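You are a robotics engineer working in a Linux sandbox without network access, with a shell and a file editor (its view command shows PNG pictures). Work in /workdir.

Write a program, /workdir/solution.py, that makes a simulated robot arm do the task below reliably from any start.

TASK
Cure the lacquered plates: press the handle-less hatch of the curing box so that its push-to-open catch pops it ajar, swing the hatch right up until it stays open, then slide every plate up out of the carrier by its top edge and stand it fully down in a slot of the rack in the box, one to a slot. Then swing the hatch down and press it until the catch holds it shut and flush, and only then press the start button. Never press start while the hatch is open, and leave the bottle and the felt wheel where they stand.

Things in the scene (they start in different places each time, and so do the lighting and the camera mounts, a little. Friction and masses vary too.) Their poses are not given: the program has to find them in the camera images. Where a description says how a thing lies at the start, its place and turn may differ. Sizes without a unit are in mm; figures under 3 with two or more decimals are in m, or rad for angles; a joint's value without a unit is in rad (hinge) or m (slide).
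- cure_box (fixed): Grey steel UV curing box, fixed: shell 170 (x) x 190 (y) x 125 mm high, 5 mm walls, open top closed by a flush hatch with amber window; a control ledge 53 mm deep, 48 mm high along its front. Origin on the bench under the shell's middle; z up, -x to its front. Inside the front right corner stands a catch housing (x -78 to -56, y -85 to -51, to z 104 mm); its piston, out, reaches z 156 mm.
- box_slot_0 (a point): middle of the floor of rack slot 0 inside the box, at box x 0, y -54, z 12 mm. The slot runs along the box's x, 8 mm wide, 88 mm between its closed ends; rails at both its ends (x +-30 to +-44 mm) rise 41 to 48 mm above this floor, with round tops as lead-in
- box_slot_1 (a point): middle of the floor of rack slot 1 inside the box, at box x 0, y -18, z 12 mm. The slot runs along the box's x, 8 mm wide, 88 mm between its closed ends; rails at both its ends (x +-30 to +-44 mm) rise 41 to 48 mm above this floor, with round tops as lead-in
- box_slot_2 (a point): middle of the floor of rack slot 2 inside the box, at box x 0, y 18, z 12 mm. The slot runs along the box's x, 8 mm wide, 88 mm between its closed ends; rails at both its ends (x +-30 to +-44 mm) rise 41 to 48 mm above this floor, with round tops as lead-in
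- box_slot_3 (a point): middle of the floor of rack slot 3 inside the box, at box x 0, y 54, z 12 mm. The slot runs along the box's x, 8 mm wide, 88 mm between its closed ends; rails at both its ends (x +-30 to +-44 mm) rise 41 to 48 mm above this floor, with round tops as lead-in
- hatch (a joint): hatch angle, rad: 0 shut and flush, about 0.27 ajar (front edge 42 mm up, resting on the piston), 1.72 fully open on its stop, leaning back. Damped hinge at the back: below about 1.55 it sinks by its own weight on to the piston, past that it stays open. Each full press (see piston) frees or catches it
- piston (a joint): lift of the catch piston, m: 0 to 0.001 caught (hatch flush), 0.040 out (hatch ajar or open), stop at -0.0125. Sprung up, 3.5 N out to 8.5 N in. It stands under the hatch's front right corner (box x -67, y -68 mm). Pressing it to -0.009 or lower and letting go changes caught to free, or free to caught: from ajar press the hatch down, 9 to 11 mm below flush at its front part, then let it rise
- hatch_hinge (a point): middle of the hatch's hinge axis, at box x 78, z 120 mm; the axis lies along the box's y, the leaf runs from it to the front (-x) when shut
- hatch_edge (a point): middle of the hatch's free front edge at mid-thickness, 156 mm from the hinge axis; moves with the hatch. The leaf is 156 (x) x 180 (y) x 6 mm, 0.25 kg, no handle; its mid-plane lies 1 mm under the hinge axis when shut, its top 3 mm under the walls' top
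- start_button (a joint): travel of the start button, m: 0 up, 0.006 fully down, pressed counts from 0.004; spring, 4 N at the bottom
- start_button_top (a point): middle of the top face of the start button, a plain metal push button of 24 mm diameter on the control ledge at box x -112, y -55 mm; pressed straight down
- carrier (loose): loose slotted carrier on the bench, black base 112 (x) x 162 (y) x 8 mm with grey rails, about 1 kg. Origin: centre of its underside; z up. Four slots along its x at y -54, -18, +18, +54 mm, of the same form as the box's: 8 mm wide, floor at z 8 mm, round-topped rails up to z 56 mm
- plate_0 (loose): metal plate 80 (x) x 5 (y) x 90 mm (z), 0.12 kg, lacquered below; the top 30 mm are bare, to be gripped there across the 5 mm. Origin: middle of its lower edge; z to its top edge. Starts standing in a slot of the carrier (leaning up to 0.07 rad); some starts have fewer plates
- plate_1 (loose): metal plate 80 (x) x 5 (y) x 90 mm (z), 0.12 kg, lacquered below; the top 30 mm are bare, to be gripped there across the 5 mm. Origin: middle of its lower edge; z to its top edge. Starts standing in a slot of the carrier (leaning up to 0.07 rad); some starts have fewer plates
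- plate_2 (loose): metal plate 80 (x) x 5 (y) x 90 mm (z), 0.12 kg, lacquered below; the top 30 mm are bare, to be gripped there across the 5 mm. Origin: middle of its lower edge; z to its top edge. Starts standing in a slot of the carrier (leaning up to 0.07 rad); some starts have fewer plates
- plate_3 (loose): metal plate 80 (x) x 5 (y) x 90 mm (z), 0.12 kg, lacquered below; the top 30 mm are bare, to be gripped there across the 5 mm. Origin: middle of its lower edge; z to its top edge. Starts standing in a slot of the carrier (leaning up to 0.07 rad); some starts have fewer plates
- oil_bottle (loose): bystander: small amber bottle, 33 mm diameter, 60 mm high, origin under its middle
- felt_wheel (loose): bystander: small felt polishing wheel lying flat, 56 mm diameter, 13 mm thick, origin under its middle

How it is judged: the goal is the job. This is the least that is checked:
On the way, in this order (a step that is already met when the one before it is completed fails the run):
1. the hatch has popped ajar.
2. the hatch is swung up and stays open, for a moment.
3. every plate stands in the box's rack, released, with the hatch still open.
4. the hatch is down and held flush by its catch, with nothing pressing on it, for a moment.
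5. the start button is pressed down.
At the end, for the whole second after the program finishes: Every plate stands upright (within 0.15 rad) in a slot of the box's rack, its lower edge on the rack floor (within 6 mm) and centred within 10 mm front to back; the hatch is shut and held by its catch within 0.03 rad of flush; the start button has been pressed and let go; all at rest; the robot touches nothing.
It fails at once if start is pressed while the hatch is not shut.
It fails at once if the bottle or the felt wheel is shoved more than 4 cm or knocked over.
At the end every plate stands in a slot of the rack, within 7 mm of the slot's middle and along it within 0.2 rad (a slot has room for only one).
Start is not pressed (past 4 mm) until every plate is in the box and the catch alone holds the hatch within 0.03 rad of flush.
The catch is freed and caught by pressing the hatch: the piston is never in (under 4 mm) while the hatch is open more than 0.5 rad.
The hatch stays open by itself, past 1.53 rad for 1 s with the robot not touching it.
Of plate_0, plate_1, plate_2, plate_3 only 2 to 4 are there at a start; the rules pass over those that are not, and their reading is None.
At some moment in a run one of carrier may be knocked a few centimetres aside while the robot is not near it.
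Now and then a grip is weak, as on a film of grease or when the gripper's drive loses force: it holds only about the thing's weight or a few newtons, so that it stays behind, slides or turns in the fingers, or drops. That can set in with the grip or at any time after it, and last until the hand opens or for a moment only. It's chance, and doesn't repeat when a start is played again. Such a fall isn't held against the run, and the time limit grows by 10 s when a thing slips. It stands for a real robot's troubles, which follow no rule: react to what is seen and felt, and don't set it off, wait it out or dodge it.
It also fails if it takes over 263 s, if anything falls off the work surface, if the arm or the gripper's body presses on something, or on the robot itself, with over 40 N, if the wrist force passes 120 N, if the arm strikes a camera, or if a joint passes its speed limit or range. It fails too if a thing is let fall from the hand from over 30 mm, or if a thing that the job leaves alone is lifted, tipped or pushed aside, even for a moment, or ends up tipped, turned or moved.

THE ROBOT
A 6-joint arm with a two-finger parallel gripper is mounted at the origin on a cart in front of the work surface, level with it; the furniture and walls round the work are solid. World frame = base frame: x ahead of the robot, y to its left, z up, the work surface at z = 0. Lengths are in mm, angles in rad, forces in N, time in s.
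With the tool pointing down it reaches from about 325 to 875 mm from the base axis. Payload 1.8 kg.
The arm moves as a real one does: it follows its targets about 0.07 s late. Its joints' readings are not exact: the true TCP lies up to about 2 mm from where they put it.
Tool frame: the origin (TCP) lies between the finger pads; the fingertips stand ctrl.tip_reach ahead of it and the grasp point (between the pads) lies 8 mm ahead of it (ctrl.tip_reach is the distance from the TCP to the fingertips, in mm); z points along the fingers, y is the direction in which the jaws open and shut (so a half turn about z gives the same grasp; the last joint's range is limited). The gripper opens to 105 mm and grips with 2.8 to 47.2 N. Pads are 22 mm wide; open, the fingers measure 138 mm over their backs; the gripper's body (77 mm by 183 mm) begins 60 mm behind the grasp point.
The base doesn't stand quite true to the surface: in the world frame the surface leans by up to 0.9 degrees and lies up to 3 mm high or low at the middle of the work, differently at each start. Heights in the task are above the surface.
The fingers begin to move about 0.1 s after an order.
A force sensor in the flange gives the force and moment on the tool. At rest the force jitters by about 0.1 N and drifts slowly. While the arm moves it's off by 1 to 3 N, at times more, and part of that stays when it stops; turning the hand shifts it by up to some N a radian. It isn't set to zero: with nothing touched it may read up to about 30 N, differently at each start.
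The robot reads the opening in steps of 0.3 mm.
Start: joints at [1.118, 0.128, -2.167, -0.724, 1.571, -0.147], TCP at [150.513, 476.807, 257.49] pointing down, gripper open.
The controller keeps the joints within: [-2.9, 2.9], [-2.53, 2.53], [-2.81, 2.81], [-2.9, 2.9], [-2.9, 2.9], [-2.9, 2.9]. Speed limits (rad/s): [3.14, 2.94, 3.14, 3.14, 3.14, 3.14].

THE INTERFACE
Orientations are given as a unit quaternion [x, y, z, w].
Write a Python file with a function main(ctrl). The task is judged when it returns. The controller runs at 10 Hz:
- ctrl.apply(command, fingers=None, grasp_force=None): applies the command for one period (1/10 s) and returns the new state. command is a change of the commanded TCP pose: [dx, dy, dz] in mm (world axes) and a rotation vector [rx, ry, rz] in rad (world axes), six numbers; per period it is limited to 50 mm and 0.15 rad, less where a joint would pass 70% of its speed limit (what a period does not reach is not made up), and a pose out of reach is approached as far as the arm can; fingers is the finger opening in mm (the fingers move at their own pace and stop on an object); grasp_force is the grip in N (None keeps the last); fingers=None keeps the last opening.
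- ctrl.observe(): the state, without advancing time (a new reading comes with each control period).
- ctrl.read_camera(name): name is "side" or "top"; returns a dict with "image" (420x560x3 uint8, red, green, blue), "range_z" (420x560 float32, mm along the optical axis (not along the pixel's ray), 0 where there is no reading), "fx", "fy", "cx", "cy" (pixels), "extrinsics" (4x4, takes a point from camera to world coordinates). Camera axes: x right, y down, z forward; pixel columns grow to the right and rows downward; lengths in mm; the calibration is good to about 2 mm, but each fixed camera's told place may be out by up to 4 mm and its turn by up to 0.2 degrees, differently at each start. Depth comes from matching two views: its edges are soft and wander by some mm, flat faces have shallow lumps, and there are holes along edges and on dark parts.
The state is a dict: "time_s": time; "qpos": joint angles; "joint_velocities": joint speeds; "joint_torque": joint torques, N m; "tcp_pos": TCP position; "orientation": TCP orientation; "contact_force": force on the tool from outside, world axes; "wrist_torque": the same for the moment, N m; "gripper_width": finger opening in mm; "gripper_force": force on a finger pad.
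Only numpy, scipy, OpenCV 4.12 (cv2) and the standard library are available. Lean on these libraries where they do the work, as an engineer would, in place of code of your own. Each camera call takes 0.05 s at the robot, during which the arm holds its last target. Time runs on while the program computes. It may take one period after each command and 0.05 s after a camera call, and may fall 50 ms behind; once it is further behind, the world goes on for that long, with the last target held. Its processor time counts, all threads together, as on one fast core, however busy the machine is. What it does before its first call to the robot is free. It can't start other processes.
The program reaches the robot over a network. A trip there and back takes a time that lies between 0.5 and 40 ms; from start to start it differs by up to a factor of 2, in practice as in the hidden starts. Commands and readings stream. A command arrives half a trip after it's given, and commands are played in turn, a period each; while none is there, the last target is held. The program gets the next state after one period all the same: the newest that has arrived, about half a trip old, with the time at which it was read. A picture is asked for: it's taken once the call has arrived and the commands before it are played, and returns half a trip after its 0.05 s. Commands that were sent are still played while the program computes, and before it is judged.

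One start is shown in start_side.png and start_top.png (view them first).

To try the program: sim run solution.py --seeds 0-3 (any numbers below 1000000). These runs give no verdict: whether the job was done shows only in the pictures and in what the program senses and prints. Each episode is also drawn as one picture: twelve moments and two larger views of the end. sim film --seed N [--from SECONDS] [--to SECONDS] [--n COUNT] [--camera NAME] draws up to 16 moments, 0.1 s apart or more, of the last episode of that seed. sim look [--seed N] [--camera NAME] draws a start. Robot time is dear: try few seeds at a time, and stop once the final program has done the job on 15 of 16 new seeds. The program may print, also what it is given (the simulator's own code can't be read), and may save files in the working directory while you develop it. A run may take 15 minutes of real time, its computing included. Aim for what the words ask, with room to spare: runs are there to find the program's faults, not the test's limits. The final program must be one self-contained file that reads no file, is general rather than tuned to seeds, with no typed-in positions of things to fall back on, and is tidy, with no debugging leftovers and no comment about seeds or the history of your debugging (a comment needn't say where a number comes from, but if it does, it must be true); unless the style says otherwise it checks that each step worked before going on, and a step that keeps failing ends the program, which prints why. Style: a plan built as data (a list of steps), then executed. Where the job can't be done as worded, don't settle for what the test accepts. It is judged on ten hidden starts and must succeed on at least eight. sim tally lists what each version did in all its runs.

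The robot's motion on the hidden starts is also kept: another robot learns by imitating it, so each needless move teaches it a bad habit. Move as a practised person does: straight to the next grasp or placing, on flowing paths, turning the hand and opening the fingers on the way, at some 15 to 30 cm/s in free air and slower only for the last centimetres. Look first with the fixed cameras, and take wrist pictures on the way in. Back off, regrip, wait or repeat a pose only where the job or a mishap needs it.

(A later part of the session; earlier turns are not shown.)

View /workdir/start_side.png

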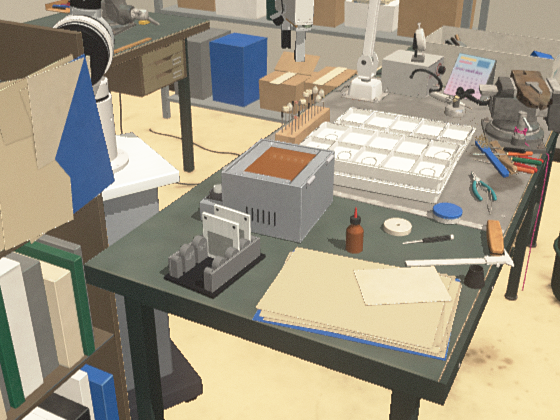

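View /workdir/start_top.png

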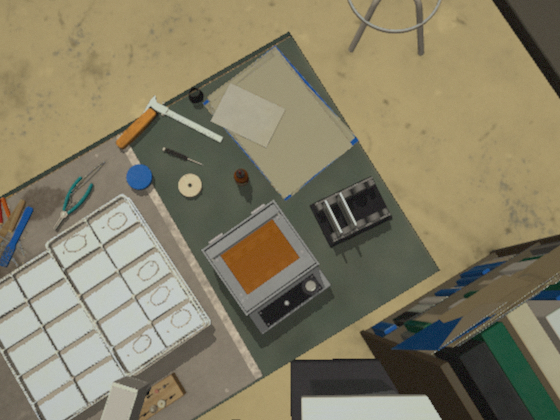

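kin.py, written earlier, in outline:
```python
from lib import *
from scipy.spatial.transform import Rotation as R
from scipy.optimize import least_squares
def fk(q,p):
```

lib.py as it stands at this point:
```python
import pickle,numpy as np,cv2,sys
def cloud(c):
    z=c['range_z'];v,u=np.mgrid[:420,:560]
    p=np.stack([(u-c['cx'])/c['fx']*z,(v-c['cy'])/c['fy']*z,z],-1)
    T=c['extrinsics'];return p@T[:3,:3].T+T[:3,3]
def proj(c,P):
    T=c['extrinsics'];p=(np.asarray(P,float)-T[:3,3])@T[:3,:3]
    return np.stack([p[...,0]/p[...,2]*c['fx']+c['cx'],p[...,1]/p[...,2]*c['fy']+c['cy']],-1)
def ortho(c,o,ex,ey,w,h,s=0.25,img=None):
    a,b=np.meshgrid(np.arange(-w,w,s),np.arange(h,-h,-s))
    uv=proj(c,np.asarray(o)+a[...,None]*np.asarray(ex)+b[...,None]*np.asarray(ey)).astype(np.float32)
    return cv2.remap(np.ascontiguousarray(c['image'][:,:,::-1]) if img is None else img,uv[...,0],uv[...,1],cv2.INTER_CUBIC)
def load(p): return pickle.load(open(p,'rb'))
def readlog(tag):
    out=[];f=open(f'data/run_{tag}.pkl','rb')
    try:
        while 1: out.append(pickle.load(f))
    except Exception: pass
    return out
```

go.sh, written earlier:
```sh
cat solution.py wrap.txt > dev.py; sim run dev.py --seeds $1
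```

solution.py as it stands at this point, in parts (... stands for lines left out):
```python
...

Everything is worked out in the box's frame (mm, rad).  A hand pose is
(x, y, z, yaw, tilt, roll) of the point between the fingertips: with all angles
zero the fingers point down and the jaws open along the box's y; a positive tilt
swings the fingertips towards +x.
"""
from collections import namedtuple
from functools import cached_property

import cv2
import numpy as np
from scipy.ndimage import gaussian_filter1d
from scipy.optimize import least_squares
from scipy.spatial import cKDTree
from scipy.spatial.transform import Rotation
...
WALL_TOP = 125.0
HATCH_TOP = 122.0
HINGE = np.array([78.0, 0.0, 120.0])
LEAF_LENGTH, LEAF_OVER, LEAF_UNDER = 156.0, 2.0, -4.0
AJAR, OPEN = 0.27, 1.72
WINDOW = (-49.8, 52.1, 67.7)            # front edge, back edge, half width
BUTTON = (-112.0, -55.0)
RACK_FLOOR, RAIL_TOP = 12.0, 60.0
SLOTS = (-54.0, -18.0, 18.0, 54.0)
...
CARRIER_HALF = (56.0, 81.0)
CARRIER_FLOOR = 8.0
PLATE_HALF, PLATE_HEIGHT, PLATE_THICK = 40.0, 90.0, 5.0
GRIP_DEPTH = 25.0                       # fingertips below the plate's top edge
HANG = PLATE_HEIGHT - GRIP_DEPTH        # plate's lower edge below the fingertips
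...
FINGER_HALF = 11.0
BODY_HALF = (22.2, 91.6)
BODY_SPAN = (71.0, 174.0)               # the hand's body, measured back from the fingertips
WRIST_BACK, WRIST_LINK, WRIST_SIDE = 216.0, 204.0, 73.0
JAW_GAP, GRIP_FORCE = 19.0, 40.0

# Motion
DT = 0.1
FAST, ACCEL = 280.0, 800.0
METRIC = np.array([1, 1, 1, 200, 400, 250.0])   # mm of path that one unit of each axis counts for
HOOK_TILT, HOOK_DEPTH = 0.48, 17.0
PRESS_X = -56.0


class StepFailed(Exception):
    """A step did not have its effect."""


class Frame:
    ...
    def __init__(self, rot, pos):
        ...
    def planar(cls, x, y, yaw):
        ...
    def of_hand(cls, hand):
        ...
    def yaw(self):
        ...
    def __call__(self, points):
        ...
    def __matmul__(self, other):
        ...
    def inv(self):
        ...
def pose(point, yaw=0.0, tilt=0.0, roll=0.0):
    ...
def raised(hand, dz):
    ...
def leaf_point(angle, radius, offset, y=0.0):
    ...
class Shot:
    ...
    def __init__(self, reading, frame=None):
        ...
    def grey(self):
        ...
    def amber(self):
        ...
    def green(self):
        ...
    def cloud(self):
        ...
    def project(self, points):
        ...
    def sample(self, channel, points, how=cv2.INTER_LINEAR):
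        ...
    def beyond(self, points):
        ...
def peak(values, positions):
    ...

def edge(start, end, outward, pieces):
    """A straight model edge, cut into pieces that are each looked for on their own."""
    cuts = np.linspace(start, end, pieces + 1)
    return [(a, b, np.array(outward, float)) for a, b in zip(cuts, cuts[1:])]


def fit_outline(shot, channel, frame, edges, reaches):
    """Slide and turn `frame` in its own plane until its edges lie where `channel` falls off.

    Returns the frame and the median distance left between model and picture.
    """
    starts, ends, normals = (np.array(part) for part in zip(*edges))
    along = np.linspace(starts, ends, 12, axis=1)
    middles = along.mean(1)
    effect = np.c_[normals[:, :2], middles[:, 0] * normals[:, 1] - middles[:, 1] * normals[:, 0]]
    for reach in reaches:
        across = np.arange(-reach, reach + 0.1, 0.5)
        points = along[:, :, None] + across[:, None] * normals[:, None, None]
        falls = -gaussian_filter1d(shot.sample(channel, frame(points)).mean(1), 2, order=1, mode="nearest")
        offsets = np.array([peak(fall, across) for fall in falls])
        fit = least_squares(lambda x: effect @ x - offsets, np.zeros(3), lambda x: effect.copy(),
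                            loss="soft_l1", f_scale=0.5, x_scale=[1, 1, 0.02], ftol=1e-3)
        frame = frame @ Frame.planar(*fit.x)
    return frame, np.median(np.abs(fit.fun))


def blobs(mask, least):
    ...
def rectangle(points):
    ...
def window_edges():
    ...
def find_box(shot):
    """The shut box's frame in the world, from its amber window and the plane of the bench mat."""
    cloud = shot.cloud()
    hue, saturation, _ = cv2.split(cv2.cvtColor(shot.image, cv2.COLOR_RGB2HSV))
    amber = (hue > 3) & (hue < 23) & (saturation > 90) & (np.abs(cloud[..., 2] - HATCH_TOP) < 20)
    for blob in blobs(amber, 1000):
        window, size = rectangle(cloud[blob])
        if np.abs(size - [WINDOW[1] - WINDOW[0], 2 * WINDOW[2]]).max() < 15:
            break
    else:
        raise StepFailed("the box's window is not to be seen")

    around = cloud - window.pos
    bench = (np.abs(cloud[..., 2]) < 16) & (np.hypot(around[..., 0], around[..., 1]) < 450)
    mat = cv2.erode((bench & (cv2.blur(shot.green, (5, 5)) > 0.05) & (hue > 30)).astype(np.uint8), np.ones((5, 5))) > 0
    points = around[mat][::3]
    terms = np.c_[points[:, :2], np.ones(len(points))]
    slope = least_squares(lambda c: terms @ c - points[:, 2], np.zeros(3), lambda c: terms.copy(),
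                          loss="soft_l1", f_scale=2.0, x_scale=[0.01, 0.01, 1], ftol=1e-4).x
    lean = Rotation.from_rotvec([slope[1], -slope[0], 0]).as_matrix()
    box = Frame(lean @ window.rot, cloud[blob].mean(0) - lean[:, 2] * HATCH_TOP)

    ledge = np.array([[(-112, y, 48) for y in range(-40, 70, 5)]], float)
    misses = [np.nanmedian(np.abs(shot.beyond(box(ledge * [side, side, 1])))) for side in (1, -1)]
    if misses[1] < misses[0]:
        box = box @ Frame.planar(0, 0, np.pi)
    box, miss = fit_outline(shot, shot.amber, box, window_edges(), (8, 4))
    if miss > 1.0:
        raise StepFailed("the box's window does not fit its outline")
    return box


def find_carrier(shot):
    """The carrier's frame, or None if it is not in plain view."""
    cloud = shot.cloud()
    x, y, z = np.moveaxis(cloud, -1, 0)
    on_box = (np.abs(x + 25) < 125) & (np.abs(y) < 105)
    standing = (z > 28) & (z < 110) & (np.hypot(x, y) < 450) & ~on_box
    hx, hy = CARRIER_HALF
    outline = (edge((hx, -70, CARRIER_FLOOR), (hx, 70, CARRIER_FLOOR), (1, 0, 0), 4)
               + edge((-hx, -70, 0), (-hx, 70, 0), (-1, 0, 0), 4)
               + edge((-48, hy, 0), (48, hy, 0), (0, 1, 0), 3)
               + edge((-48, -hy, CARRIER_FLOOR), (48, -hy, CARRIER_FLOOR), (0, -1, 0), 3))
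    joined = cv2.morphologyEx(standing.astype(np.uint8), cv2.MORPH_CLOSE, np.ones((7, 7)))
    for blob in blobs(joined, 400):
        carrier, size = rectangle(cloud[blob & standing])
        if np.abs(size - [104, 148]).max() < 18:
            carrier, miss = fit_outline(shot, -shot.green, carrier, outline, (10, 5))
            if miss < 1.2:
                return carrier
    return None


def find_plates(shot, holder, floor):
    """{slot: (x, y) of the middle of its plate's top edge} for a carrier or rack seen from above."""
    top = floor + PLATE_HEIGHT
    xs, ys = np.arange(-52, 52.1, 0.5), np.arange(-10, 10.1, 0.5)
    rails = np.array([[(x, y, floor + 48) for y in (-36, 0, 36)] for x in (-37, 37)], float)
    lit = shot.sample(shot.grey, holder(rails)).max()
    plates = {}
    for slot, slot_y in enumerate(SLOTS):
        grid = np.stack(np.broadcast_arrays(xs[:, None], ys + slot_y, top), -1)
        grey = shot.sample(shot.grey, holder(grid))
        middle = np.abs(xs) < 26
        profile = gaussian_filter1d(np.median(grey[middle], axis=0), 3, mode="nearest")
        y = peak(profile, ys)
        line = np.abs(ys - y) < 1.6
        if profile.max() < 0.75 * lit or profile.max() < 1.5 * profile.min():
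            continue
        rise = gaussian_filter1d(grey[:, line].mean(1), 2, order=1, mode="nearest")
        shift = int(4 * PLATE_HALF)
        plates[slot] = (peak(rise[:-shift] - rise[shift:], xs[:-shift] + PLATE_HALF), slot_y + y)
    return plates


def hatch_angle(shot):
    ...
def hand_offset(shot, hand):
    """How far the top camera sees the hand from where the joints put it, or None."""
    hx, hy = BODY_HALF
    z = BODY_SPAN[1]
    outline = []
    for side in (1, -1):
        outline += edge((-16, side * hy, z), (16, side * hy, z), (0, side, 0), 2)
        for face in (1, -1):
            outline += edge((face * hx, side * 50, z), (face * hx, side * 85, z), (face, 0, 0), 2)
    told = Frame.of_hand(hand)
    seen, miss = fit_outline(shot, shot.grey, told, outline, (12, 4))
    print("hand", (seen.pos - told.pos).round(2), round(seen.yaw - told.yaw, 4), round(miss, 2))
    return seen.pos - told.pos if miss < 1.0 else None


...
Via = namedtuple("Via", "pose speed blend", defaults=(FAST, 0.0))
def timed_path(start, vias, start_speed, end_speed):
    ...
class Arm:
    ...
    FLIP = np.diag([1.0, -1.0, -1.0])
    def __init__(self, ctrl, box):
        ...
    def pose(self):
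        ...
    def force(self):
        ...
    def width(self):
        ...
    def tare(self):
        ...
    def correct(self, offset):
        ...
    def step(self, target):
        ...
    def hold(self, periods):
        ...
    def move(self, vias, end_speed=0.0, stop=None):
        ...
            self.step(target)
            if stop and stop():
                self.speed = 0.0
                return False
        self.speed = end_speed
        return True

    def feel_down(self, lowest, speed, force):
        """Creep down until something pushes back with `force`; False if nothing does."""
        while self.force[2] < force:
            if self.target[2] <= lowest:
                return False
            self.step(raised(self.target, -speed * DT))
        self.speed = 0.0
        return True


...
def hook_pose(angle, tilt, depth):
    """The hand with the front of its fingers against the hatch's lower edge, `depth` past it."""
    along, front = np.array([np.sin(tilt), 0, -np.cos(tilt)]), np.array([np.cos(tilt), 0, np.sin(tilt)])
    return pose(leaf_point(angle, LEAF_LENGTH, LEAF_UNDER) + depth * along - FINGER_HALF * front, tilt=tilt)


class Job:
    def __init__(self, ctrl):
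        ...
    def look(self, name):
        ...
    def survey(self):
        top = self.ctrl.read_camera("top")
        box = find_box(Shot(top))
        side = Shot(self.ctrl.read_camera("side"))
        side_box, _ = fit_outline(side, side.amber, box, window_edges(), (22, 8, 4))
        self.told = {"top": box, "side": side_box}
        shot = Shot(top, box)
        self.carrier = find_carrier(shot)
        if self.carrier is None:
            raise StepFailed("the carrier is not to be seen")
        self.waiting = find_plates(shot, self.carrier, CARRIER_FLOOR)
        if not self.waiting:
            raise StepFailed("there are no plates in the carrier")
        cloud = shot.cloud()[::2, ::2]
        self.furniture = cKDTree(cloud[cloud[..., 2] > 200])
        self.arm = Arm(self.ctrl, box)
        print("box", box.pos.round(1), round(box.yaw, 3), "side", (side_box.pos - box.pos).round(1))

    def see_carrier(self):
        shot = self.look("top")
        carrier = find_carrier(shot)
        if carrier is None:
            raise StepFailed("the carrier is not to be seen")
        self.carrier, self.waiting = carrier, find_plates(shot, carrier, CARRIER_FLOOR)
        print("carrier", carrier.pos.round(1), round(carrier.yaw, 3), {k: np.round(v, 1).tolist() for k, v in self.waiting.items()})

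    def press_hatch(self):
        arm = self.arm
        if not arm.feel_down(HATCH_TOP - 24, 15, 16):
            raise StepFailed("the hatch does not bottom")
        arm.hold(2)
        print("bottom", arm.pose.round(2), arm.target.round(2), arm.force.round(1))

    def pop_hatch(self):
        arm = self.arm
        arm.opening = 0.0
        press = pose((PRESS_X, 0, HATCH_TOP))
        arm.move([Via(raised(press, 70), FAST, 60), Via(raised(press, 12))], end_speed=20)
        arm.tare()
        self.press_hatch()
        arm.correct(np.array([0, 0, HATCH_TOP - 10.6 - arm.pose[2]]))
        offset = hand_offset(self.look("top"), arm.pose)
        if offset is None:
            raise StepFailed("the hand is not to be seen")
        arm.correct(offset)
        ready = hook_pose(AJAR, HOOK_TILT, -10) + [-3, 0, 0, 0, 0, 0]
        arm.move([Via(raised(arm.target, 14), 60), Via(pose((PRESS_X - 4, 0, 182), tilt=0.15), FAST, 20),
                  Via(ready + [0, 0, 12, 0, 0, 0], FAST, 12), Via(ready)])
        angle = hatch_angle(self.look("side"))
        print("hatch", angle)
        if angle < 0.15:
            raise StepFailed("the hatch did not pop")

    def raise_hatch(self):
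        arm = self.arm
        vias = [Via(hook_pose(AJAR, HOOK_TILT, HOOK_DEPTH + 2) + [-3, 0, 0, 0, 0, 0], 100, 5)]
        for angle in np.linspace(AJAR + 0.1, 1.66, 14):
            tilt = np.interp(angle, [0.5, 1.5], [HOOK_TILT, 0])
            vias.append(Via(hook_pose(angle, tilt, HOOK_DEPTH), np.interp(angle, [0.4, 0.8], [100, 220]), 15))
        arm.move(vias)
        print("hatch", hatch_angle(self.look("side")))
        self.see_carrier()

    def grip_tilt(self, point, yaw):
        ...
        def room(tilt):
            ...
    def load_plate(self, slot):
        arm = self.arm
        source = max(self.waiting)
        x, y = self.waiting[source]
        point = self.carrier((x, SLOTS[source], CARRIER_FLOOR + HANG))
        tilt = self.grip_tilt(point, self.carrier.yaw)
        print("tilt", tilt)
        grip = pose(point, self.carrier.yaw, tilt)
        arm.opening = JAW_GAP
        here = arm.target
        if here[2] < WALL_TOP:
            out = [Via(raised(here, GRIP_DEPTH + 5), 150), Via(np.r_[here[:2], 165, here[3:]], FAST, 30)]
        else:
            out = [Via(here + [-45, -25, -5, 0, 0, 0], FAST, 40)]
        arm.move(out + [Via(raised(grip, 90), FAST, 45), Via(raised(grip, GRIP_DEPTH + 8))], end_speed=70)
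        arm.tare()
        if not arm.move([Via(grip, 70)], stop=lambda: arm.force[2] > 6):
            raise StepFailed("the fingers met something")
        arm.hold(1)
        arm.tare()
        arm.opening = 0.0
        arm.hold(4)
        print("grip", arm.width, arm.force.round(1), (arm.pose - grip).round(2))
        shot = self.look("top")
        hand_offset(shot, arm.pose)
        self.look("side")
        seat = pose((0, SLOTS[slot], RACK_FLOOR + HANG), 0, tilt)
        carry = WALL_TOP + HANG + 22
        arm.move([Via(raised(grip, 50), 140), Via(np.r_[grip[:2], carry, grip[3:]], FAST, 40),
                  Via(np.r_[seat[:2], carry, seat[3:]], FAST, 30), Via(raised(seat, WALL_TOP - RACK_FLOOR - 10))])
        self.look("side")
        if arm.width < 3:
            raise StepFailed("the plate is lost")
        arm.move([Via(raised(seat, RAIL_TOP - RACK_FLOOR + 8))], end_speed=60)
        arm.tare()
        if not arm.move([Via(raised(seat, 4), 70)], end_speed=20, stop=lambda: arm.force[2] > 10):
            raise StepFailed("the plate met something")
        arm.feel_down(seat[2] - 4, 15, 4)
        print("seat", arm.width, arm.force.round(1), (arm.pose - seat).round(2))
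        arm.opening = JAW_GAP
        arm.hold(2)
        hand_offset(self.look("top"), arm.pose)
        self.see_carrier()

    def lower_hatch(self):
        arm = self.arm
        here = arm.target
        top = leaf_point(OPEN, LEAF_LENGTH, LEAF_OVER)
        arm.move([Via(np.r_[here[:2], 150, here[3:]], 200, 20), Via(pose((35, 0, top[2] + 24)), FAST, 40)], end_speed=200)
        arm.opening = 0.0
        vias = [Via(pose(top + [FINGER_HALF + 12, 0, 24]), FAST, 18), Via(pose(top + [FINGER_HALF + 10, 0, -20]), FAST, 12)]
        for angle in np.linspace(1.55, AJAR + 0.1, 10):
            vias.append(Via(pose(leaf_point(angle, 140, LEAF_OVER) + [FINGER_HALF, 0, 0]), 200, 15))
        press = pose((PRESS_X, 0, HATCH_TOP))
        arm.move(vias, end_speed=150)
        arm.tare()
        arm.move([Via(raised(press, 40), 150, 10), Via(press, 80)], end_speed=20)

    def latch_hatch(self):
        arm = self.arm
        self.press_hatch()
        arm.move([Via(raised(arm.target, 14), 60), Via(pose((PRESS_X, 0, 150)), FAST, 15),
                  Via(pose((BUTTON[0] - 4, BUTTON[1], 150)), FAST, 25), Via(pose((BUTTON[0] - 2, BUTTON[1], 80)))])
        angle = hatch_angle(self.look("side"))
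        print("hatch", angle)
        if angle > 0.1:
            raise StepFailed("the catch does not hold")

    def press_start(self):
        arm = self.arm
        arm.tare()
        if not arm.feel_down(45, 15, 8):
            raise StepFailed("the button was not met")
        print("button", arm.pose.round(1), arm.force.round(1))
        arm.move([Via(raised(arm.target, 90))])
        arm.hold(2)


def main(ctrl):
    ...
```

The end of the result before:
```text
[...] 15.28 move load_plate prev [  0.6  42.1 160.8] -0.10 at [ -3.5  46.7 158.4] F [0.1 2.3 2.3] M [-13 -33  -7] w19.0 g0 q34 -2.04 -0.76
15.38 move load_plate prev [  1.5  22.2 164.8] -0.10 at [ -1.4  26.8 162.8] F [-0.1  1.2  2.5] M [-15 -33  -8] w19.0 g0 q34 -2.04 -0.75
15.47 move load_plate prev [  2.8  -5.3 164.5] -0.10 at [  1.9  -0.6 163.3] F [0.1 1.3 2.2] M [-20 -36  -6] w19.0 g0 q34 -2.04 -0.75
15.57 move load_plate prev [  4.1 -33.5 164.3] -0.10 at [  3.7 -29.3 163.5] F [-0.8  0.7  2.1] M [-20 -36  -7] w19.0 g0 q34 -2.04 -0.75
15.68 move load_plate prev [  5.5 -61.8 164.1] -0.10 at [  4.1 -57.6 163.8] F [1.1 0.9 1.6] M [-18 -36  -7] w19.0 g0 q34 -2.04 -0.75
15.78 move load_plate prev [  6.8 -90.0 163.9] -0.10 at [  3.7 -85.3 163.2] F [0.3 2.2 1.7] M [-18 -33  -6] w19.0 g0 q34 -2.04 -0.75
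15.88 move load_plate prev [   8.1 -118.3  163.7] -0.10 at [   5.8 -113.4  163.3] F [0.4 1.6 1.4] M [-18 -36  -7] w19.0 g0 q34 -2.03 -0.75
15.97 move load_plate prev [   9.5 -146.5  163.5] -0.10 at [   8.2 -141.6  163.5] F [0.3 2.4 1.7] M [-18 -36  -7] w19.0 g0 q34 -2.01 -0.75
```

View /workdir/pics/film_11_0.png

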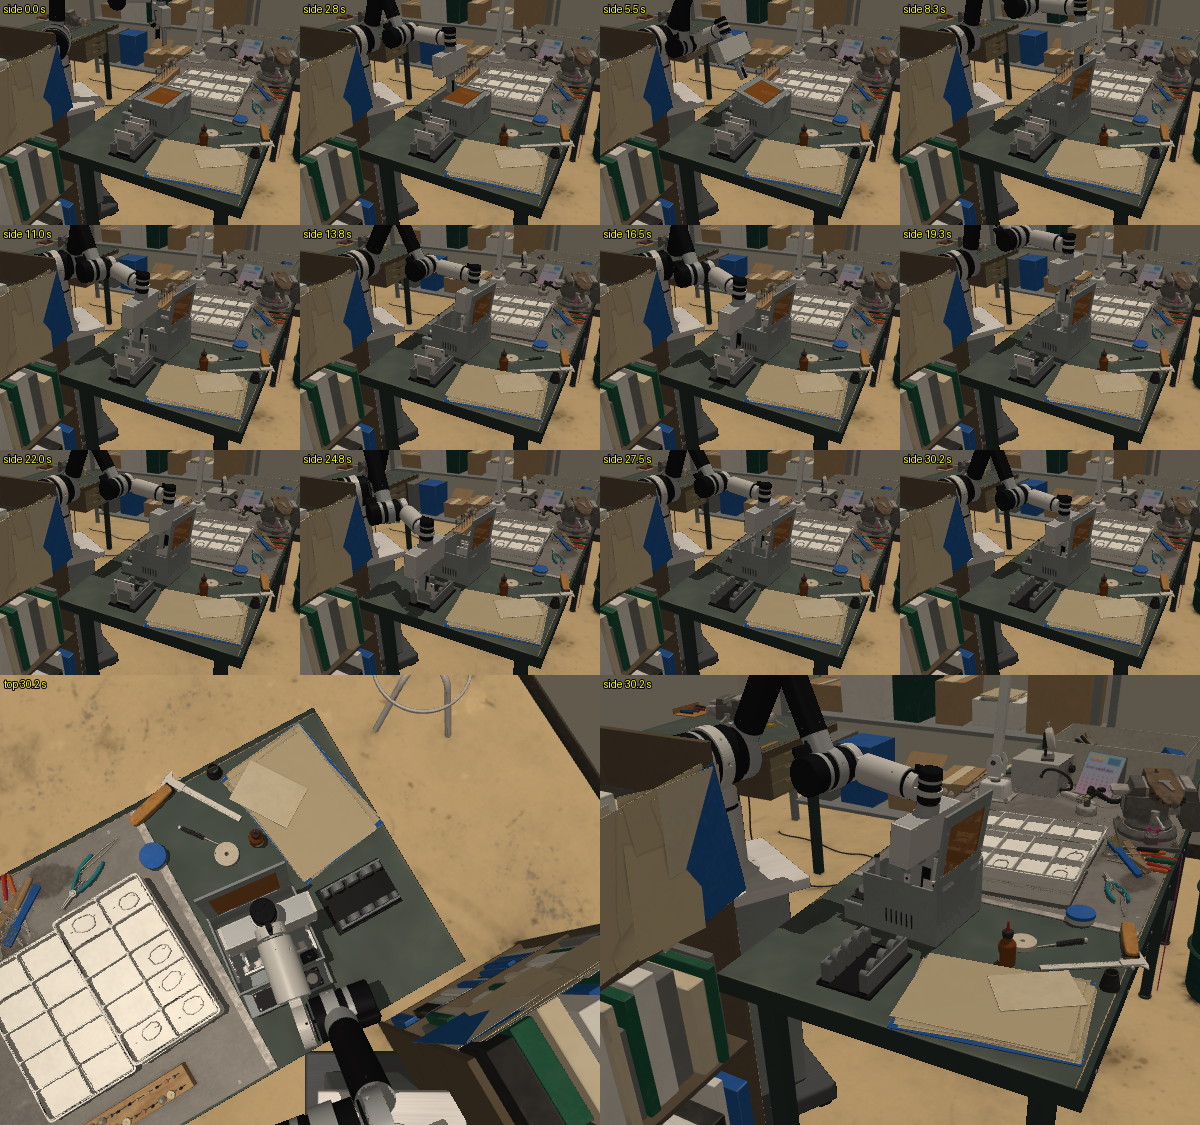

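```bash
cd /workdir; cat > j.py <<'E'
from kin import *
import solution as S
np.set_printoptions(precision=1,suppress=True,linewidth=220,floatmode='fixed')
L=[e for e in readlog(sys.argv[1]) if e[0]=='s']
st=L[0][2]
e=L[0];h=S.Frame(e[5],e[6])@S.Frame.of_hand(e[7]);p=h((0,0,19));r=R.from_matrix(h.rot)
QC=[]
for e in L:
    p=p+e[3][:3];r=R.from_rotvec(e[3][3:])*r;QC.append(ik(p,-r.as_matrix()[:,2])[0])
QC=np.array(QC);Q=np.array([e[2]['qpos'][:5] for e in L]);T=np.array([e[2]['time_s'] for e in L]);V=np.array([e[2]['joint_velocities'][:5] for e in L])
E=(QC-Q-V*.08)*1000
W=2000;im=np.full((1250,W,3),255,np.uint8);n=min(len(T),260)
for j in range(5):
    y0=125+250*j
    for g in(-10,-5,0,5,10):cv2.line(im,(0,y0-g*8),(W,y0-g*8),(200,200,200))
    x=(T[:n]/T[n-1]*W)
    cv2.polylines(im,[np.c_[x,y0-E[:n,j]*8].astype(np.int32)],False,(0,0,255),2)
    cv2.polylines(im,[np.c_[x,y0-np.clip(np.r_[0,np.diff(QC[:n,j])]*10*200,-120,120)].astype(np.int32)],False,(255,0,0),1)
    m=abs(V[:,j])>.05;A=np.c_[V[:,j],np.sign(V[:,j]),np.gradient(V[:,j],T)][m];co=np.linalg.lstsq(A,(QC-Q)[m,j]*1000,rcond=None)[0];print(j,co,np.std(A@co-(QC-Q)[m,j]*1000))
cv2.imwrite('a.png',im)
E
python3 j.py 372298
```

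View /workdir/a.png

```text
0 [84.4 10.7  4.1] 3.464179853192271
1 [90.0  2.8  6.8] 3.6656468380621616
2 [86.9  5.4  3.5] 2.6893286813533006
3 [90.6  1.7  1.5] 2.9264457067439893
4 [-15.0   9.3  -1.6] 0.517241917130683
```

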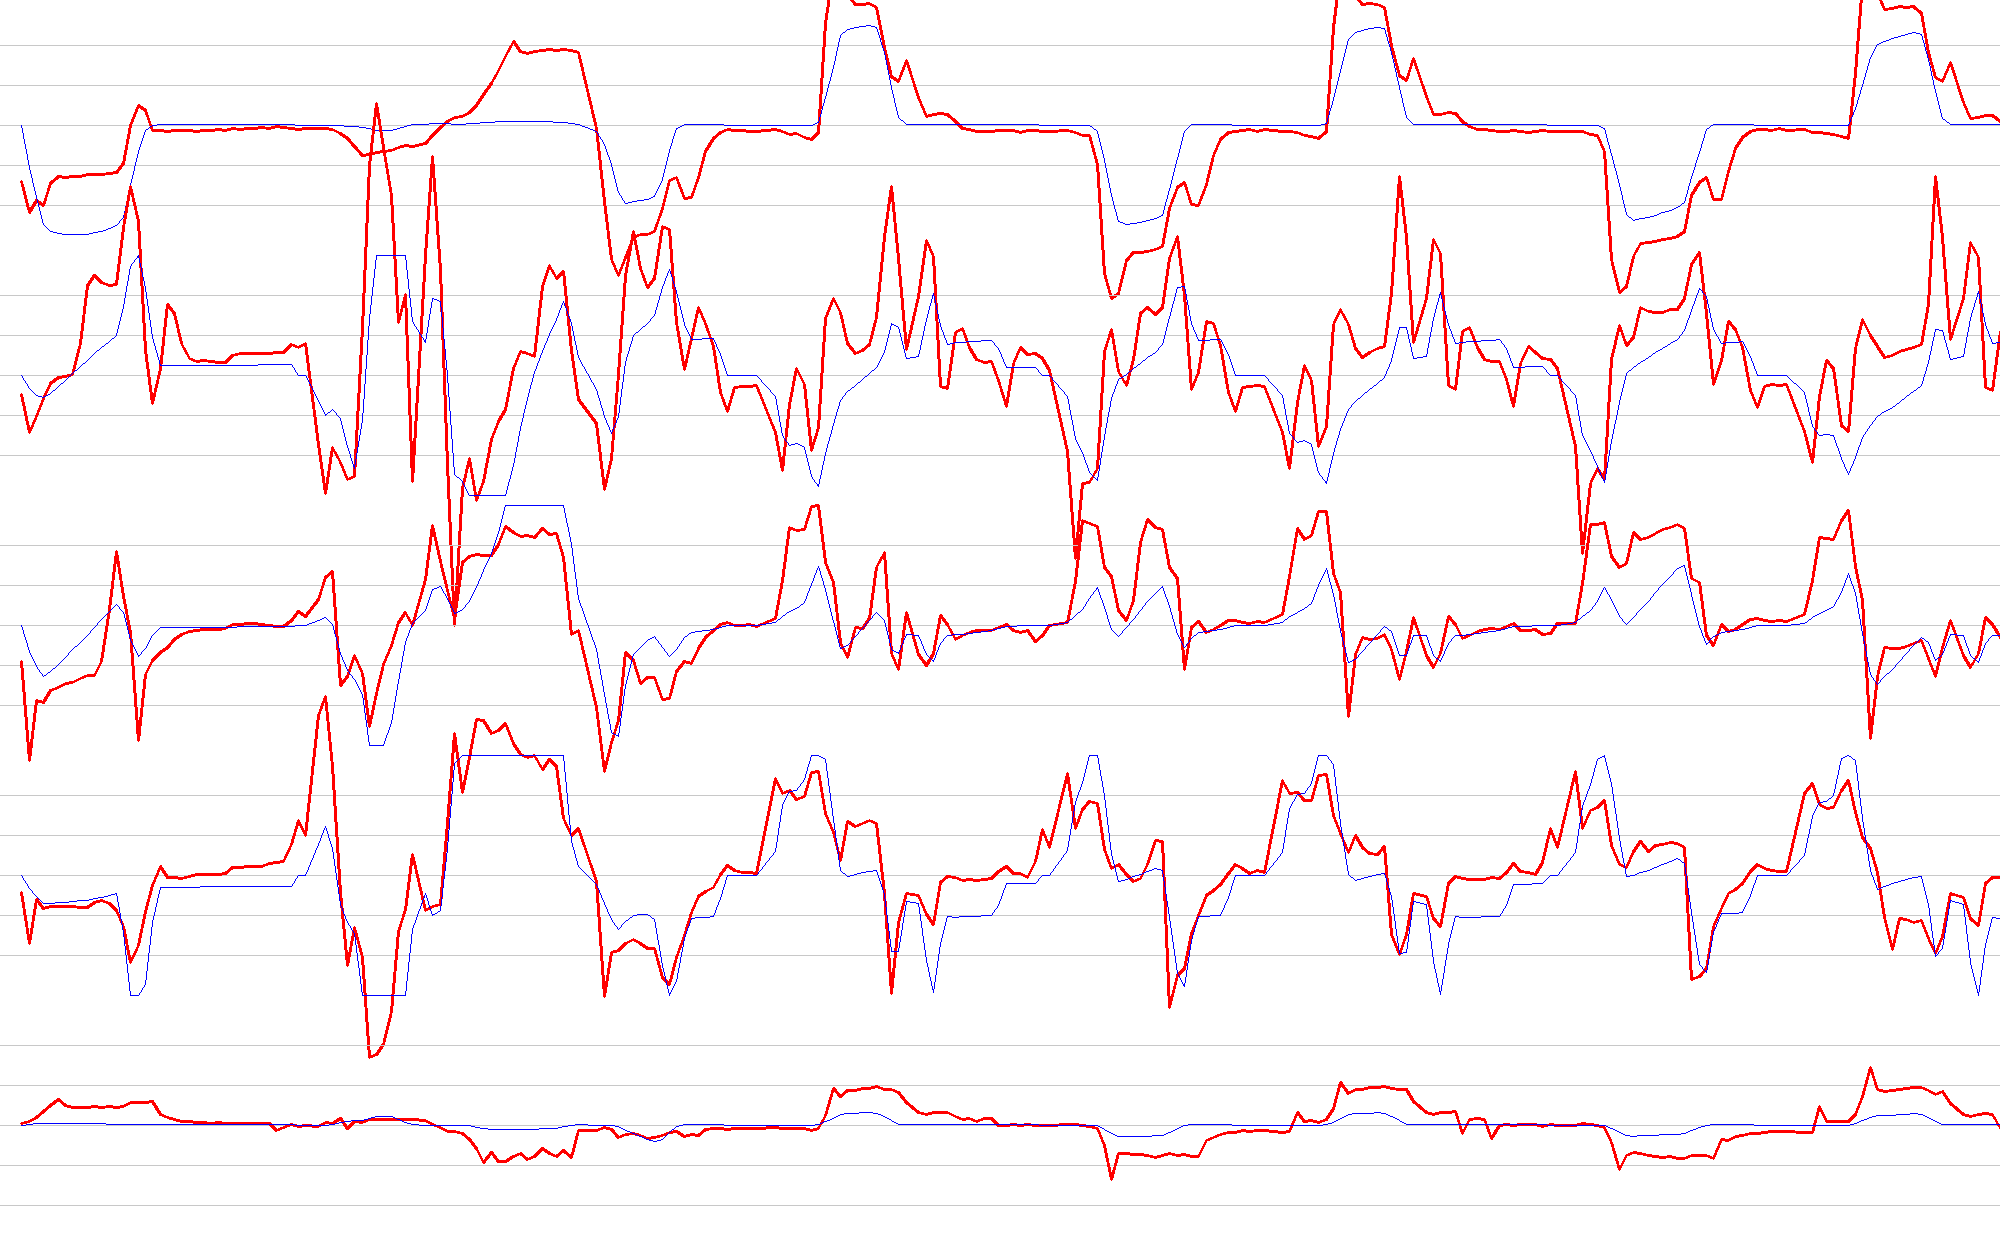

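```bash
cd /workdir; cat > v.py <<'E'
from lib import *
import solution as S
L=[e for e in readlog(sys.argv[1]) if e[0]=='c' and e[3]=='side' and 'load_plate' in e[1]]
t=[];u=[]
for e in L:
    sh=S.Shot(e[4],S.Frame(*e[5][:2]));h=S.Frame.of_hand(np.r_[e[5][2][:4],0,0])
    x,z=np.meshgrid(np.arange(-70,70,.4),np.arange(60,-100,-.4));P=h(np.dstack([x,0*x-2.5,z]))
    px=sh.project(P).astype(np.float32);t.append(cv2.remap(np.ascontiguousarray(sh.image[...,::-1]),px,None,cv2.INTER_CUBIC))
    u.append(cv2.applyColorMap(np.nan_to_num(np.clip(sh.beyond(P)*3+128,1,255)).astype(np.uint8),cv2.COLORMAP_TURBO))
cv2.imwrite('a.png',np.vstack([np.hstack(t[:6]),np.hstack(u[:6])]))
E
python3 v.py 372298
```

View /workdir/a.png

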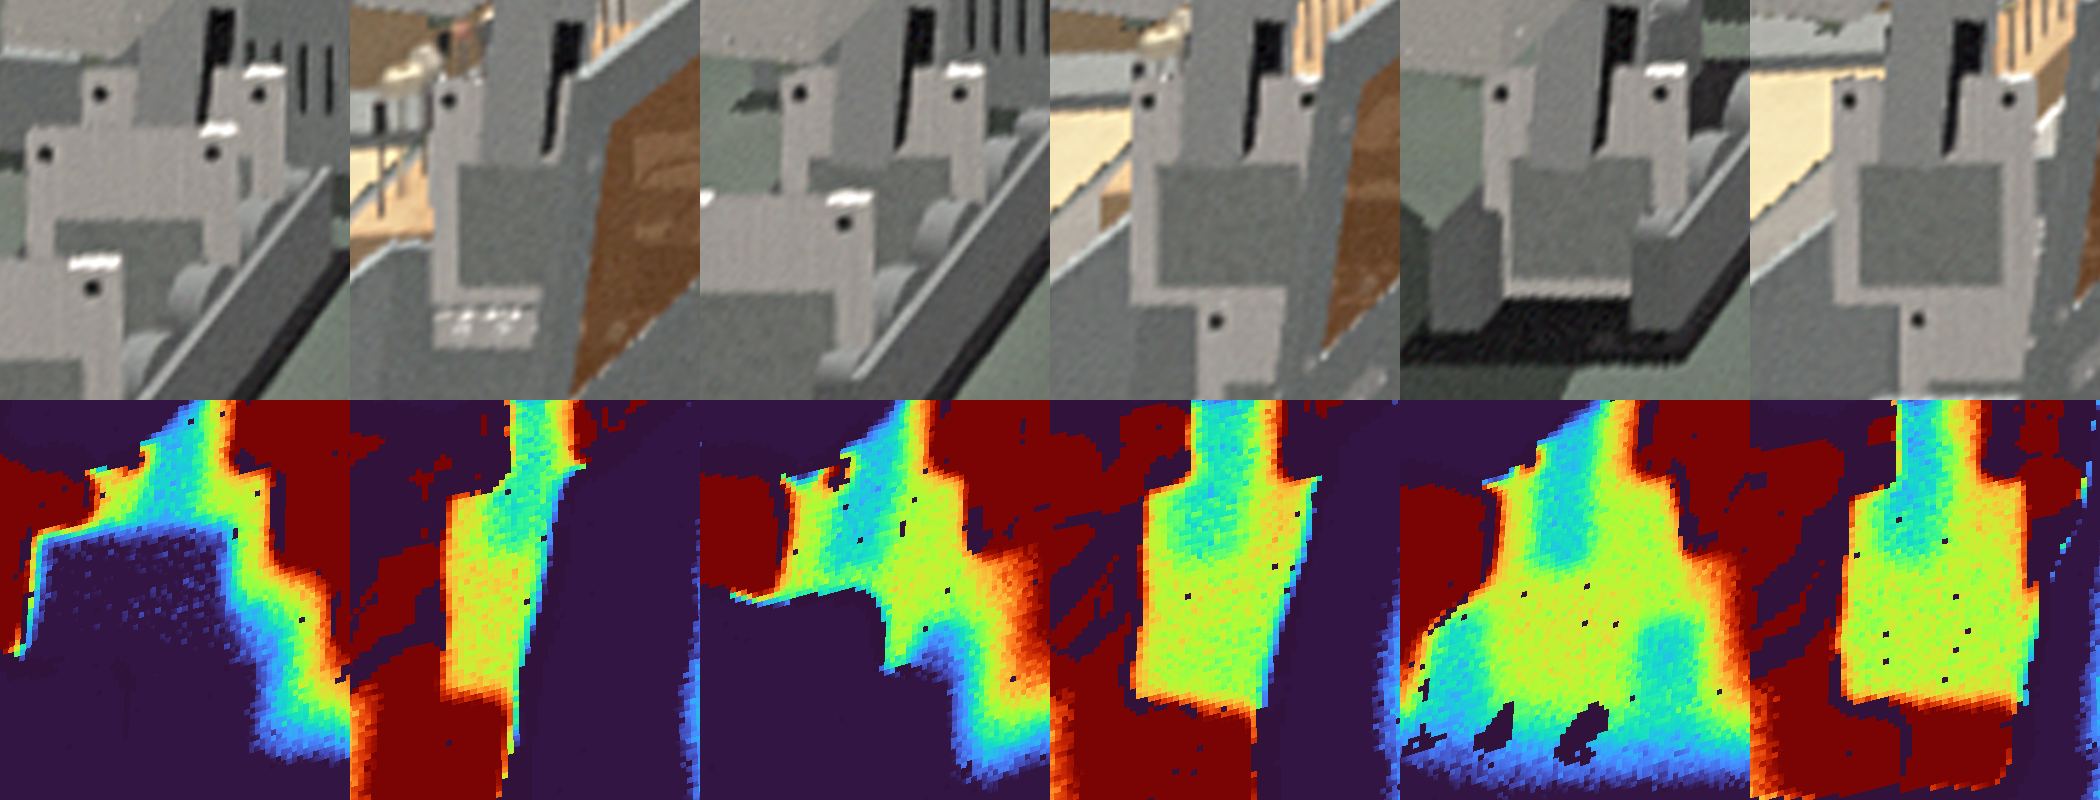

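```bash
cd /workdir; python3 - <<'E'
s=open('solution.py').read()
def rep(a,b,new):
    global s
    i=s.index(a);j=s.index(b,i) if b else len(s);s=s[:i]+new+s[j:]
rep("def fit_outline","def blobs",'''def fit_outline(shot, channel, frame, edges, search, reaches=(3, 3)):
    """Slide and turn `frame` in its own plane until its edges lie where `channel` falls off.

    The outline is first shifted as a whole by up to `search`; then each piece of it
    looks for its edge within each of `reaches`.  Returns the frame and the distance
    between model and picture that three quarters of the pieces stay within.
    """
    starts, ends, normals = (np.array(part) for part in zip(*edges))
    along = np.linspace(starts, ends, 12, axis=1)
    middles = along.mean(1)
    effect = np.c_[normals[:, :2], middles[:, 0] * normals[:, 1] - middles[:, 1] * normals[:, 0]]

    def falls(reach):
        across = np.arange(-reach, reach + 0.1, 0.5)
        points = along[:, :, None] + across[:, None] * normals[:, None, None]
        profiles = shot.sample(channel, frame(points)).mean(1)
        return across, -gaussian_filter1d(profiles, 2, order=1, mode="nearest")

    across, strength = falls(search)
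    votes = np.sqrt(strength.clip(0))
    shift = [peak(votes[side > 0.5].sum(0) + votes[side < -0.5].sum(0)[::-1], across) for side in normals.T[:2]]
    frame = frame @ Frame.planar(*shift, 0)
    for reach in reaches:
        across, strength = falls(reach)
        offsets = np.array([peak(fall, across) for fall in strength])
        fit = least_squares(lambda x: effect @ x - offsets, np.zeros(3), lambda x: effect.copy(),
                            loss="soft_l1", f_scale=0.5, x_scale=[1, 1, 0.02], ftol=1e-3)
        frame = frame @ Frame.planar(*fit.x)
    return frame, np.percentile(np.abs(fit.fun), 75)


''')
s=s.replace("window_edges(), (8, 4))","window_edges(), 10, (6, 3))").replace("window_edges(), (22, 8, 4))","window_edges(), 28, (6, 4))").replace("outline, (12, 4))","outline, 14)")
s=s.replace("if miss > 1.0:","if miss > 1.5:")
rep("    joined = cv2.morph","def find_plates",'''    joined = cv2.morphologyEx(standing.astype(np.uint8), cv2.MORPH_CLOSE, np.ones((7, 7)))
    parts = [cloud[blob & standing] for blob in blobs(joined, 200)]
    for points in parts + [np.vstack(pair) for pair in combinations(parts, 2)]:
        carrier, size = rectangle(points)
        if np.abs(size - [104, 148]).max() < 18:
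            carrier, miss = fit_outline(shot, -shot.green, carrier, outline, 10, (6, 4))
            print("miss", round(miss, 2), size.round())
            if miss < 1.5:
                return carrier
    return None


''')
s=s.replace("from functools import cached_property","from functools import cached_property\nfrom itertools import combinations")
s=s.replace("200, 400, 250.0","200, 480, 250.0")
s=s.replace('''    def feel_down(''','''    def line_up(self, speed, tolerance=2.0):
        """Make sure that the hand is over its target before it goes on down at `speed`."""
        for wait in range(8):
            if np.hypot(*(self.pose - self.target)[:2]) < tolerance:
                break
            self.hold(1)
            print("wait")
        self.speed = speed

    def feel_down(''')
rep("    def press_hatch","    def raise_hatch",'''    def pop_hatch(self):
        arm = self.arm
        arm.opening = 0.0
        press = pose((PRESS_X, PRESS_Y, HATCH_TOP))
        arm.move([Via(raised(press, 70), FAST, 60), Via(raised(press, 10))], end_speed=20)
        arm.tare()
        if not arm.feel_down(HATCH_TOP - 14, 14, 3.5):
            raise StepFailed("the hatch was not met")
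        dz = HATCH_TOP - 1.0 - arm.pose[2]
        arm.correct(np.array([0, 0, dz]))
        arm.move([Via(np.r_[arm.target[:2], HATCH_TOP - PRESS_DEPTH, 0, 0, 0], 25)], stop=lambda: arm.force[2] > 18)
        arm.hold(1)
        print("bottom", round(dz, 1), arm.pose.round(2), arm.force.round(1))
        offset = hand_offset(self.look("top"), arm.pose)
        if offset is None:
            raise StepFailed("the hand is not to be seen")
        arm.correct(offset)
        ready = hook_pose(AJAR, HOOK_TILT, -8) + [-3, 0, 0, 0, 0, 0]
        arm.move([Via(raised(arm.target, 14), 70), Via(pose((PRESS_X - 6, PRESS_Y, 180), tilt=0.15), FAST, 20),
                  Via(ready + [0, 0, 10, 0, 0, 0], FAST, 12), Via(ready)], end_speed=30)
        angle = hatch_angle(self.look("side"))
        print("hatch", angle)
        if angle < 0.15:
            raise StepFailed("the hatch did not pop")

''')
s=s.replace("PRESS_X = -56.0","PRESS_X, PRESS_Y, PRESS_DEPTH = -56.0, -20.0, 9.7")
s=s.replace("leaf_point(angle, LEAF_LENGTH, LEAF_UNDER) + depth","leaf_point(angle, LEAF_LENGTH, LEAF_UNDER, PRESS_Y) + depth")
s=s.replace("HOOK_DEPTH + 2) + [-3,","20) + [-2,").replace("hook_pose(angle, tilt, HOOK_DEPTH)","hook_pose(angle, tilt, np.interp(angle, [AJAR, 0.7, 1.3], [18, 13, 18]))")
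s=s.replace("Via(raised(grip, 90), FAST, 45), Via(raised(grip, GRIP_DEPTH + 8))], end_speed=70)\n","Via(raised(grip, 95), FAST, 45), Via(raised(grip, GRIP_DEPTH + 24)), Via(raised(grip, GRIP_DEPTH + 5), 65)], end_speed=65)\n        arm.line_up(65, 2.5)\n")
s=s.replace("Via(raised(grip, 50), 140)","Via(raised(grip, 10), 60), Via(raised(grip, 50), 140)")
s=s.replace("arm.move([Via(raised(seat, RAIL_TOP - RACK_FLOOR + 8))], end_speed=60)","arm.move([Via(raised(seat, RAIL_TOP - RACK_FLOOR + 20)), Via(raised(seat, RAIL_TOP - RACK_FLOOR + 5), 65)], end_speed=65)\n        arm.line_up(65)")
s=s.replace("Via(raised(seat, 4), 70)","Via(raised(seat, 3), 80)").replace("seat[2] - 4, 15, 4)","seat[2] - 5, 12, 3)")
s=s.replace('''        arm.opening = JAW_GAP
        arm.hold(2)
        hand_offset(self.look("top"), arm.pose)
        self.see_carrier()''','''        arm.opening = JAW_GAP
        arm.step(np.r_[arm.target[:2], arm.pose[2], arm.target[3:]])
        arm.hold(1)
        self.see_carrier()''')
s=s.replace("arm.hold(4)","arm.hold(3)")
s=s.replace("press = pose((PRESS_X, 0, HATCH_TOP))","press = pose((PRESS_X, PRESS_Y, HATCH_TOP))")
s=s.replace("leaf_point(OPEN, LEAF_LENGTH, LEAF_OVER)","leaf_point(OPEN, LEAF_LENGTH, LEAF_OVER, PRESS_Y)").replace("(35, 0, top","(35, PRESS_Y, top").replace("140, LEAF_OVER)","140, LEAF_OVER, PRESS_Y)").replace("(PRESS_X, 0, 150)","(PRESS_X, PRESS_Y, 150)")
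s=s.replace("        self.press_hatch()\n",'''        arm.move([Via(pose((PRESS_X, PRESS_Y, HATCH_TOP - PRESS_DEPTH)), 25)], stop=lambda: arm.force[2] > 20)
        arm.hold(2)
        print("bottom", arm.pose.round(2), arm.force.round(1))
''')
s=s.replace("feel_down(45, 15, 8)","feel_down(45, 12, 6)")
open('solution.py','w').write(s)
E
sh go.sh 1-4
```

```text
seed 1: ran (44.0 s, 0.06 s of it while the program computed)
  peaks (forces smoothed over 0.04 s; joint_speed as a share of its limit): {'wrist_N': 14.41, 'joint_speed': 0.5}
  printed:
    LOG 391520
    miss 1.0 [105. 149.]
    box [486.8 273.4  -0.6] 0.628 side [ 5.7 -3.9 -0.1]
    bottom -0.7 [-55.24 -19.86 113.62   0.     0.    -0.  ] [-5.7  2.2  9.6]
    hand [ 0.04  5.   -0.  ] -0.0047 0.11
    hatch 0.24
    hatch 1.62
    miss 1.18 [106. 154.]
    carrier [ -31.9 -233.9    0. ] -0.033 {0: [1.0, -53.9], 1: [0.9, -17.1], 2: [-0.5, 18.4], 3: [0.8, 54.3]}
    tilt -0.1
    wait
    grip 4.742999999999999 [0.2 0.  0.6] [-0.09  0.47 -0.83  0.   -0.    0.  ]
    hand [ 0.19  0.13 -0.02] -0.0039 0.15
    seat 4.742999999999999 [-3.  -0.  11.6] [ 1.26  0.16 -1.54 -0.    0.01 -0.  ]
    miss 1.04 [104. 149.]
    carrier [ -31.7 -233.7    0. ] -0.031 {0: [0.5, -54.2], 1: [0.7, -17.3], 2: [-0.5, 18.2]}
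    tilt -0.1
    wait
    grip 4.742999999999999 [-0.2  0.6  0.5] [-0.07  0.44 -0.81 -0.   -0.    0.  ]
    hand [ 0.1   0.71 -0.01] -0.0038 0.5
    seat 4.742999999999999 [-2.5  1.  12.2] [ 1.28  0.1  -1.51 -0.    0.01 -0.  ]
    miss 1.05 [106. 147.]
    carrier [ -31.8 -233.9    0. ] -0.039 {0: [1.3, -53.8], 1: [1.0, -17.1]}
    tilt -0.1
    grip 4.742999999999999 [ 0.3 -0.1  0.5] [-0.04  0.38 -0.7  -0.    0.    0.  ]
    hand [-0.01  0.77  0.01] -0.0088 0.53
    seat 4.742999999999999 [-3.5  1.1 12.6] [ 1.39  0.01 -1.37 -0.    0.01 -0.  ]
    miss 1.04 [106. 149.]
    carrier [ -32.  -233.5    0. ] -0.039 {0: [1.1, -54.1]}
    tilt -0.1
    grip 4.742999999999999 [-0.3 -0.   0.5] [-0.05  0.35 -0.68 -0.    0.    0.  ]
    hand [ 0.13  0.72 -0.01] -0.0098 0.52
    seat 4.742999999999999 [-3.5  1.2 12. ] [ 1.38 -0.05 -1.34 -0.    0.01 -0.  ]
    miss 1.12 [108. 153.]
    carrier [ -31.7 -233.     0. ] -0.038 {}
    bottom [-5.3780e+01 -1.4800e+01  1.1664e+02  1.0000e-02  1.0000e-02 -0.0000e+00] [-6.3  0.9  7.1]
    hatch 0.24
    Traceback (most recent call last):
      File "/workdir/dev.py", line 653, in main
        try: _main(_Log(ctrl))
             ~~~~~^^^^^^^^^^^^
      File "/workdir/dev.py", line 620, in main
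        job.latch_hatch()
        ~~~~~~~~~~~~~~~^^
      File "/workdir/dev.py", line 599, in latch_hatch
        raise StepFailed("the catch does not hold")
    program.StepFailed: the catch does not hold
seed 2: ran (22.19 s, 0.06 s of it while the program computed)
  peaks (forces smoothed over 0.04 s; joint_speed as a share of its limit): {'wrist_N': 102.87, 'joint_speed': 0.6}
  printed:
    LOG 354952
    miss 1.15 [110. 152.]
    box [469.  272.4  -1.5] 0.44 side [ 2.9 -2.9 -0. ]
    bottom -2.0 [-55.27 -20.01 113.68  -0.     0.    -0.  ] [-6.7  0.7 10.1]
    hand [ 2.85 -0.51  0.01] -0.0061 0.29
    hatch 0.26
    hatch 1.62
    miss 1.01 [107. 154.]
    carrier [  -6.  -230.1    0. ] -0.182 {0: [-0.0, -53.4]}
    tilt -0.1
    wait
    grip 4.742999999999999 [0.3 0.4 0.2] [-0.18  0.51 -0.82 -0.   -0.    0.  ]
    hand [ 0.21 -0.06 -0.02] -0.0088 0.34
    seat 4.742999999999999 [-2.4  0.3 10.6] [ 0.8   0.33 -2.    0.    0.   -0.  ]
    miss 0.99 [108. 149.]
    carrier [  -5.9 -230.6    0. ] -0.178 {1: [-0.6, -16.5], 2: [0.7, 19.6], 3: [-0.6, 55.6]}
    bottom [-5.5250e+01 -1.4110e+01  1.1583e+02  1.0000e-02  0.0000e+00  0.0000e+00] [-5.9  2.5  6.2]
    hatch 0.24
    Traceback (most recent call last):
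      File "/workdir/dev.py", line 653, in main
        try: _main(_Log(ctrl))
             ~~~~~^^^^^^^^^^^^
      File "/workdir/dev.py", line 620, in main
        job.latch_hatch()
        ~~~~~~~~~~~~~~~^^
      File "/workdir/dev.py", line 599, in latch_hatch
        raise StepFailed("the catch does not hold")
    program.StepFailed: the catch does not hold
seed 3: ran (8.75 s)
  peaks (forces smoothed over 0.04 s; joint_speed as a share of its limit): {'wrist_N': 11.08, 'joint_speed': 0.54}
  printed:
    LOG 353126
    miss 0.59 [107. 153.]
    box [489.4 271.8  -7. ] 0.55 side [1.7 5.7 0. ]
    bottom -3.6 [-55.18 -19.61 113.77   0.     0.    -0.  ] [-4.8  0.9  8.8]
    hand [-1.51 -2.59 -0.  ] -0.0027 0.08
    hatch 0.24
    hatch 1.62
    Traceback (most recent call last):
      File "/workdir/dev.py", line 653, in main
        try: _main(_Log(ctrl))
             ~~~~~^^^^^^^^^^^^
      File "/workdir/dev.py", line 615, in main
        job.raise_hatch()
        ~~~~~~~~~~~~~~~^^
      File "/workdir/dev.py", line 509, in raise_hatch
        self.see_carrier()
        ~~~~~~~~~~~~~~~~^^
      File "/workdir/dev.py", line 472, in see_carrier
        raise StepFailed("the carrier is not to be seen")
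    program.StepFailed: the carrier is not to be seen
seed 4: ran (38.94 s)
  peaks (forces smoothed over 0.04 s; joint_speed as a share of its limit): {'wrist_N': 26.23, 'joint_speed': 0.56}
  printed:
    LOG 388248
    miss 1.15 [104. 146.]
    box [475.5 263.2   2.3] 0.434 side [ 1.8 -3.5 -0. ]
    bottom -0.6 [-55.3  -19.7  113.62   0.     0.    -0.  ] [-4.7  0.3  8.8]
    hand [-3.59  2.35 -0.01] -0.008 0.69
    hatch 0.24
    hatch 1.6400000000000001
    miss 1.32 [102. 149.]
    carrier [  -5.2 -233.9    0. ] -0.127 {1: [-0.1, -17.4], 2: [0.9, 18.7], 3: [0.8, 54.6]}
    tilt -0.1
    wait
    grip 4.742999999999999 [0.5 0.5 0.2] [-0.12  0.53 -0.8  -0.   -0.    0.  ]
    hand [-0.63  0.63  0.07] -0.0045 0.41
    seat 4.742999999999999 [-3.4  0.1 13.1] [ 1.64  0.33 -1.1  -0.    0.01 -0.  ]
    miss 1.32 [101. 148.]
    carrier [  -5.2 -233.9    0. ] -0.133 {1: [-0.1, -17.4], 2: [0.8, 18.7]}
    tilt -0.1
    wait
    grip 4.742999999999999 [0.3 0.2 0.5] [-0.14  0.51 -0.82  0.   -0.    0.  ]
    hand [-0.57  1.14  0.07] -0.0091 0.6
    seat 4.742999999999999 [-3.2  1.  13.8] [ 1.66  0.25 -1.08 -0.    0.01 -0.  ]
    miss 1.41 [105. 149.]
    carrier [  -5.3 -234.     0. ] -0.129 {1: [-0.0, -17.3]}
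    tilt -0.1
    wait
    grip 4.742999999999999 [ 0.4  0.2 -0. ] [-0.1   0.57 -0.81 -0.   -0.    0.  ]
    hand [-0.83  1.46  0.1 ] -0.0108 0.65
    seat 4.742999999999999 [-3.6 -0.1 13.9] [ 1.64  0.44 -1.1   0.    0.01 -0.  ]
    miss 1.42 [108. 149.]
    carrier [  -5.2 -233.8    0. ] -0.128 {}
    bottom [-5.5190e+01 -1.4840e+01  1.1599e+02  1.0000e-02  0.0000e+00 -0.0000e+00] [-8.  -0.3  8.3]
    hatch 0.0
    button [-113.3  -54.6   63.    -0.     0.    -0. ] [-9.5  2.1 16.8]
seed 1 drawn, picture: /workdir/pics/film_15_1.png
seed 2 drawn, picture: /workdir/pics/film_15_2.png
seed 3 drawn, picture: /workdir/pics/film_15_3.png
seed 4 drawn, picture: /workdir/pics/film_15_4.png
4 run
```

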